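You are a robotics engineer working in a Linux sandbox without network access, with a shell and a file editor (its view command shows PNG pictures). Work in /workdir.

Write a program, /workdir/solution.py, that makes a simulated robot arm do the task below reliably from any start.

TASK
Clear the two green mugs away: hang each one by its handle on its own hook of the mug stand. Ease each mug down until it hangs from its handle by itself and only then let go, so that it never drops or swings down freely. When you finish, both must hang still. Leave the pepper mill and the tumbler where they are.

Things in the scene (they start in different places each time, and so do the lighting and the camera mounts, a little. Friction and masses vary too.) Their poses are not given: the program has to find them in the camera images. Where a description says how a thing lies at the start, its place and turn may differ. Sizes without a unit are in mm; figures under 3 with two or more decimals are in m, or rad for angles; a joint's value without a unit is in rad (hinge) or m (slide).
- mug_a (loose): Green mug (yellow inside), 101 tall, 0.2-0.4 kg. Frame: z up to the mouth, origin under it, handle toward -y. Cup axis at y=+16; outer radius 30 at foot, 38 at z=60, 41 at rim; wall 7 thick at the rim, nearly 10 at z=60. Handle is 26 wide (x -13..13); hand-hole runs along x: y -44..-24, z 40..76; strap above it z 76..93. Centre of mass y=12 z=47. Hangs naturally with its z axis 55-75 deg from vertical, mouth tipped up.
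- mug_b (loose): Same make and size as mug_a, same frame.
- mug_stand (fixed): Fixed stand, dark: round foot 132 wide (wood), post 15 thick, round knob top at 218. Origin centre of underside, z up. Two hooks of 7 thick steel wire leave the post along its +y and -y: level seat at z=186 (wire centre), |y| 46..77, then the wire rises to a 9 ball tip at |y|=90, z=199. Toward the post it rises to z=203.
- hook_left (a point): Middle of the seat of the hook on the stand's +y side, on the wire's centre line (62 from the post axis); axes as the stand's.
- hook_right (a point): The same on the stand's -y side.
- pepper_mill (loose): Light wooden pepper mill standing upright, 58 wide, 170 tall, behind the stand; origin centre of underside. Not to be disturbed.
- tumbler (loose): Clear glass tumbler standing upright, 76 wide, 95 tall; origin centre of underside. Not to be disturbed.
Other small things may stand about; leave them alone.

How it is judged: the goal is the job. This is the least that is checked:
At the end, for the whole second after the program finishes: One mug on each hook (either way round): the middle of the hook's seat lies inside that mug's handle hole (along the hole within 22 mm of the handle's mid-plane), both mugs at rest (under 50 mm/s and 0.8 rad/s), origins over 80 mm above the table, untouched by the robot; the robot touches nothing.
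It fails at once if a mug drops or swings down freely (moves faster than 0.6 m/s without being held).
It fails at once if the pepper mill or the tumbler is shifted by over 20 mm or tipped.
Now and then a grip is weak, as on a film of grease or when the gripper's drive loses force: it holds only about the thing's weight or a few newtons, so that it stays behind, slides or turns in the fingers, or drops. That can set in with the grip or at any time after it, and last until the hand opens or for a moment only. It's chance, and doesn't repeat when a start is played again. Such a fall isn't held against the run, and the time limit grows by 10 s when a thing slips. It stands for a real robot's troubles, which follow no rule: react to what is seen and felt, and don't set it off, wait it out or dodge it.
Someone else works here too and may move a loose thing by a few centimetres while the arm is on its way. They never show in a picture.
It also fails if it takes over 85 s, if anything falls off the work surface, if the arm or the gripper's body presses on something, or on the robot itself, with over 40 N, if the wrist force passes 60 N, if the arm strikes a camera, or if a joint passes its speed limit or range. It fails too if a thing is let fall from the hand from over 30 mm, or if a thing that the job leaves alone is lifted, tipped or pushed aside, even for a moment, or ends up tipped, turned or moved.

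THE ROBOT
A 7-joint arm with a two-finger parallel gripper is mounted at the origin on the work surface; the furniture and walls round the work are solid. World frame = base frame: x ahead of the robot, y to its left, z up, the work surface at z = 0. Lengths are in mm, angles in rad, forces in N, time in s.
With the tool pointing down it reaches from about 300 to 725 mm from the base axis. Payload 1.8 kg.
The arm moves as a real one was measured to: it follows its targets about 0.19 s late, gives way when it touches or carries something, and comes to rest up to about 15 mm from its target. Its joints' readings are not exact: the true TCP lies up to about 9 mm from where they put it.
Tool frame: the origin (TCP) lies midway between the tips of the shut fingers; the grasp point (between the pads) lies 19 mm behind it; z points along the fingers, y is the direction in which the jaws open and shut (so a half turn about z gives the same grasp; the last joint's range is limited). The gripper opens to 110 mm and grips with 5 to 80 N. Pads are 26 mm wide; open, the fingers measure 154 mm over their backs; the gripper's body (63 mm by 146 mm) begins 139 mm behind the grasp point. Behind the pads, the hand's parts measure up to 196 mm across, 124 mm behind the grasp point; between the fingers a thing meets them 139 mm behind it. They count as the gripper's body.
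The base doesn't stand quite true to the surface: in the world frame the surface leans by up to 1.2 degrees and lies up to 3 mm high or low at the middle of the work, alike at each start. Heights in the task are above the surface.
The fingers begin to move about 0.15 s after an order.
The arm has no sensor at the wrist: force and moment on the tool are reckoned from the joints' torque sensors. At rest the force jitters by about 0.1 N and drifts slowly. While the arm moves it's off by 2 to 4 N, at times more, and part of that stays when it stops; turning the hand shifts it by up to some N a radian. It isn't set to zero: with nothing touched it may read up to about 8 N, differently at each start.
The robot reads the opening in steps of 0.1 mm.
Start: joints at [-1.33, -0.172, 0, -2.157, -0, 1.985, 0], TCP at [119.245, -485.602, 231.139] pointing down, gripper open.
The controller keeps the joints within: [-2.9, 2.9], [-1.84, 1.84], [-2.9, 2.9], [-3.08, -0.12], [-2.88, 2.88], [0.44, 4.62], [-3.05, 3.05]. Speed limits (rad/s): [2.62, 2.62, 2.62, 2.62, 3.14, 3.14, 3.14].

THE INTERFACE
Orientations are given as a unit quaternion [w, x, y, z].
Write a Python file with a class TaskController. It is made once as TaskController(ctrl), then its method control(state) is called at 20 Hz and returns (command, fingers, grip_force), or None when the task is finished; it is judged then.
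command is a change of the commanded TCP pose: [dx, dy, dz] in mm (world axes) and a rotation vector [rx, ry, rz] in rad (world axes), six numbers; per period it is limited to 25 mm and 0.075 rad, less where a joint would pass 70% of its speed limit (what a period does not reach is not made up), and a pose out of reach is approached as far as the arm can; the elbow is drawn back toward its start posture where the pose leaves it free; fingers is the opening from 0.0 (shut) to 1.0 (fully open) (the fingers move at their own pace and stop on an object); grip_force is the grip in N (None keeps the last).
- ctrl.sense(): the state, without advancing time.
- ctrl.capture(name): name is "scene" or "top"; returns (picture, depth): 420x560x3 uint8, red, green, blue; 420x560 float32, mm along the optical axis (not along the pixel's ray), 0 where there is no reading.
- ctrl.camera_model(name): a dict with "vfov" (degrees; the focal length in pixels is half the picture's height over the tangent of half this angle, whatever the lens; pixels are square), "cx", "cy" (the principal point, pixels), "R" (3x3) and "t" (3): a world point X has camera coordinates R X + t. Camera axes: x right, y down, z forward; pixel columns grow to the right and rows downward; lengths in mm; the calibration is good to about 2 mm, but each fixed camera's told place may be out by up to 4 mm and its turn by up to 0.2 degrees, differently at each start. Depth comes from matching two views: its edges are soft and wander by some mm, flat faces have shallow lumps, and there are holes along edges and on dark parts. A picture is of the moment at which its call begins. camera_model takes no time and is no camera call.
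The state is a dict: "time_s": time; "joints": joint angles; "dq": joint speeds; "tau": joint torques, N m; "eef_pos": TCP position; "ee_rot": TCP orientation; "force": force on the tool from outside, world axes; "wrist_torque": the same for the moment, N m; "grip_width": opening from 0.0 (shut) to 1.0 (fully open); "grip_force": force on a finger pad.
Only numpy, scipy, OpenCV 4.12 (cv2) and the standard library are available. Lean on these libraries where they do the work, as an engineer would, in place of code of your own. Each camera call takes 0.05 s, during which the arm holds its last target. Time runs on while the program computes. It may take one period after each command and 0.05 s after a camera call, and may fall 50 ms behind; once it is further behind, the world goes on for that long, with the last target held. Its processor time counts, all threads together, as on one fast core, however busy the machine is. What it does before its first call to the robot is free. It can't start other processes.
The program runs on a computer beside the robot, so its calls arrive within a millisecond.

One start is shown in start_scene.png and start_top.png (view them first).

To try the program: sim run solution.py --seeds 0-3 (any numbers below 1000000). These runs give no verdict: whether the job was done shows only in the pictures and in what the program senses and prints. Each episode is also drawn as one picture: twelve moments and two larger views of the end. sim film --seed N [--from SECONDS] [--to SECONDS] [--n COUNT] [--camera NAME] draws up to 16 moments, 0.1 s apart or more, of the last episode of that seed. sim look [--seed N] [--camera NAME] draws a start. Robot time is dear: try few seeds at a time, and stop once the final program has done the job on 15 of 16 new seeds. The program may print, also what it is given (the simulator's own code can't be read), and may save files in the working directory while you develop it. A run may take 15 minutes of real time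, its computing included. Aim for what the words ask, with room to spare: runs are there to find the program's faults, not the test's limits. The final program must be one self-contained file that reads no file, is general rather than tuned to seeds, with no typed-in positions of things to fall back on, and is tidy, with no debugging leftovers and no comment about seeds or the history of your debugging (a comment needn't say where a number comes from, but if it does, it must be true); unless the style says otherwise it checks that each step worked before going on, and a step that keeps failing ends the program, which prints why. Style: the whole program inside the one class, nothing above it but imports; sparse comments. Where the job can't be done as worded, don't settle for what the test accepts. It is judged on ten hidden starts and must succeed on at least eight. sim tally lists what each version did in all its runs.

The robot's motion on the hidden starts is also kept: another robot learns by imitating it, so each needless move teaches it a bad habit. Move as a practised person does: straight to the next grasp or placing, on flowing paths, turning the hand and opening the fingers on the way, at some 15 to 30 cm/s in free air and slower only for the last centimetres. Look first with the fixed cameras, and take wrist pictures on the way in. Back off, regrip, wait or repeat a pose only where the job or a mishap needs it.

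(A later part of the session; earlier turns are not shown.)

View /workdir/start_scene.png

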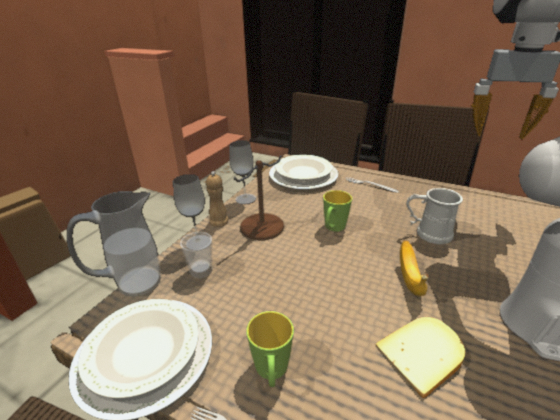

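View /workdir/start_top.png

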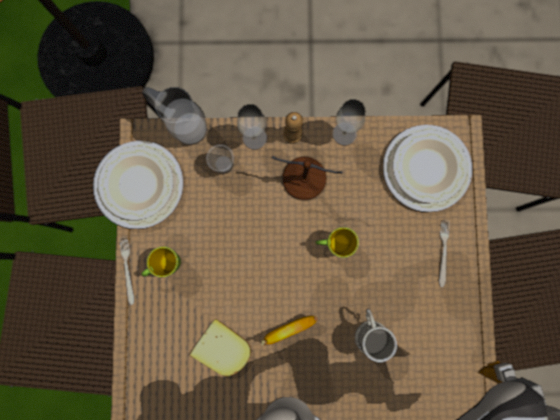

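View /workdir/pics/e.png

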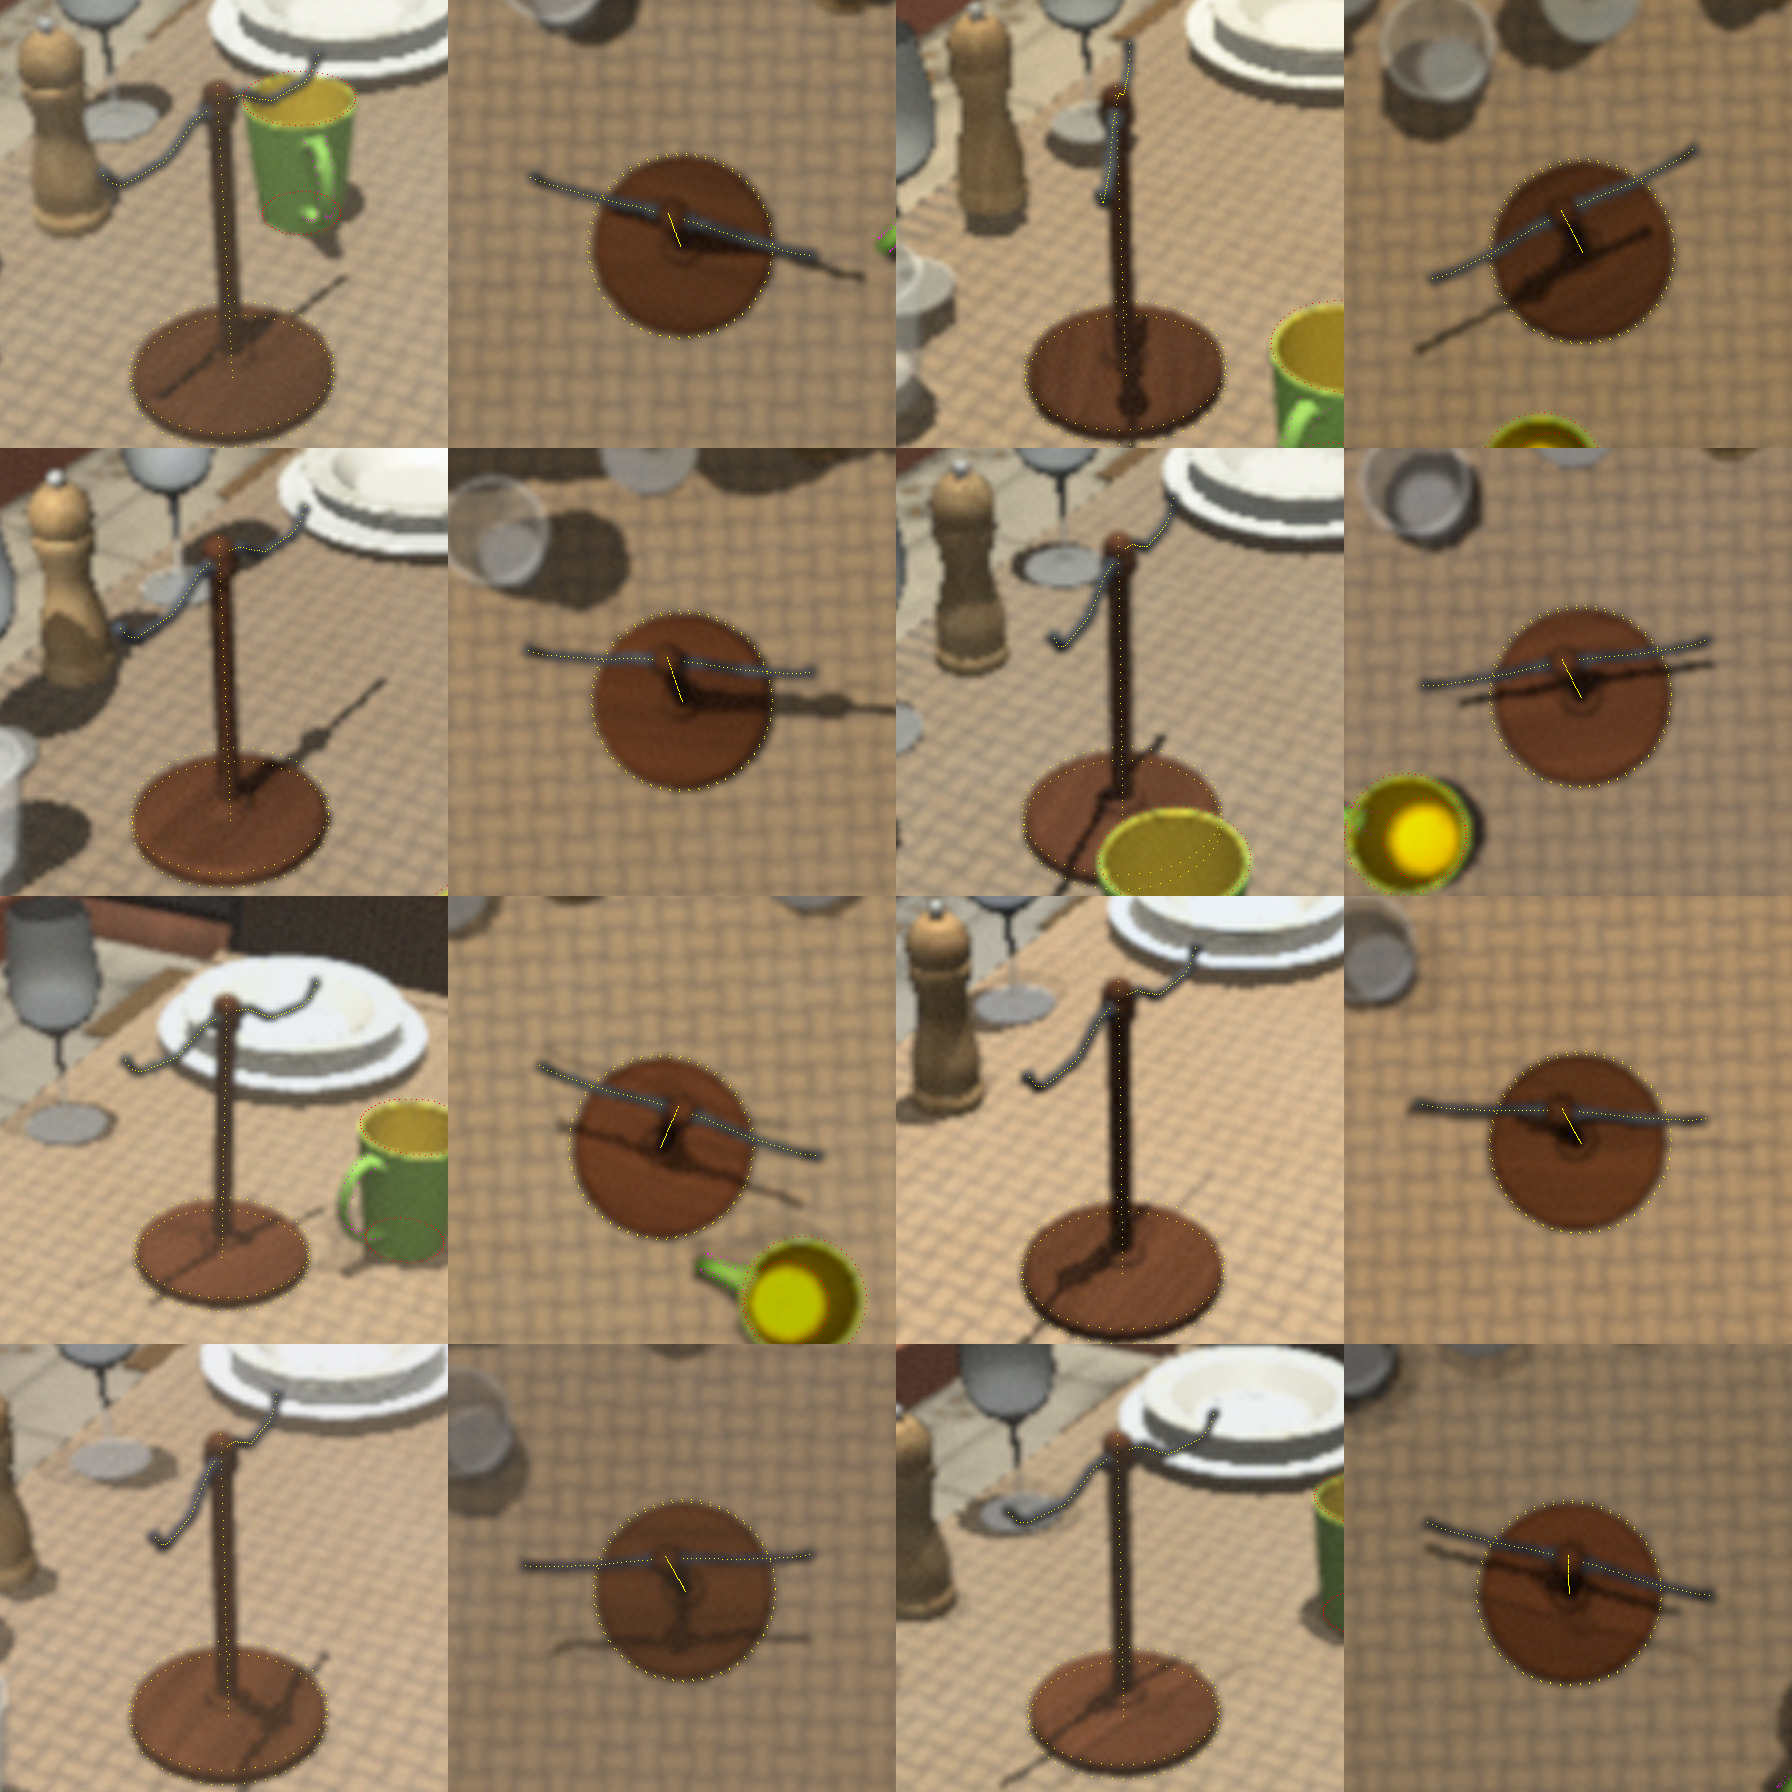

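```bash
cd /workdir; cat > dev/mk.sh <<'E'
#!/bin/bash
# builds dev/logged.py = solution.py + logging subclass
cat /workdir/solution.py /workdir/dev/wrap.py > /workdir/dev/logged.py
E
chmod +x dev/mk.sh; cat > dev/wrap.py <<'E'

import pickle, time
Base = TaskController
class TaskController(Base):
    def __init__(s, ctrl):
        super().__init__(ctrl); s.L=[]; s.S=[]; s.F=[]; s.saved=False
    def phase(s):
        g=s.job; n=[]
        while g is not None and hasattr(g,'gi_code'):
            n.append(g.gi_code.co_name); g=g.gi_yieldfrom
        return '/'.join(n[1:])
    def shoot(s,name):
        r=super().shoot(name); s.S.append(dict(t=s.now,name=name,rgb=r['rgb'].astype(np.uint8),depth=r['depth'].astype(np.float16),hand=r['hand'],width=r['width'])); return r
    def best_fit(s,views,starts,*a,**k):
        out=super().best_fit(views,starts,*a,**k)
        s.F.append(dict(t=s.now,shot=len(s.S),views=views,start=starts[0],out=out,held=s.in_hand is not None,score=s.lastscore,mugs=list(s.mugs),active=getattr(s,'active',None))); return out
    def fit(s,*a,**k):
        r=super().fit(*a,**k); s.lastscore=r[1]; return r
    def save(s):
        if s.saved: return
        s.saved=True
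        tag='%d_%d'%(s.stand[0,3],s.stand[1,3]); print('log',tag,'t=%.1f'%s.now)
        pickle.dump(dict(L=s.L,S=s.S,F=s.F,cams=s.cams,stand=s.stand,table=s.table,fixed=s.fixed,mugs=s.mugs),open('/workdir/data/r_%s.pkl'%tag,'wb'))
        for m in s.mugs:
            i=np.linalg.inv(m)@s.stand; h=s.hook_of(m)
            print('  mug hook',h,'tilt %.1f'%np.degrees(np.arccos(m[2,2])),'seat in mug',s.apply(i,[0,62*(h or 1),186]).round(1))
    def control(s,st):
        try: r=super().control(st)
        except BaseException:
            s.save(); raise
        s.L.append(dict(st=st,t=s.now,hand=s.hand,sent=s.sent,exp=s.expected,aim=s.aim,ph=s.phase() if r else '',open=s.opening,force=s.force,in_hand=s.in_hand,cmd=r[0] if r else None))
        if r is None or s.now>80: s.save()
        return r
E
dev/mk.sh; sim run dev/logged.py --seeds 2
```

```text
seed 2: ran (14.63 s, 0.18 s of it while the program computed)
  peaks (forces smoothed over 0.04 s; joint_speed as a share of its limit): {'wrist_N': 13.43, 'joint_speed': 0.49}; upsets: ['mug_a was moved 19 mm at 2.6 s']
  printed:
    3.6 s: cannot find the mug
    5.0 s: cannot find the mug
    6.3 s: cannot find the mug
    7.5 s: cannot find the mug
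    9.4 s: cannot find the mug
    11.4 s: cannot find the mug
    13.3 s: cannot find the mug
    Stopped: too many failed attempts.
    log 629_72 t=13.3
      mug hook None tilt 1.2 seat in mug [ 177.3 -317.4  183. ]
      mug hook None tilt 1.1 seat in mug [-243.7  -21.4  184.1]
seed 2 drawn, picture: /workdir/pics/film_10_2.png
1 run
```

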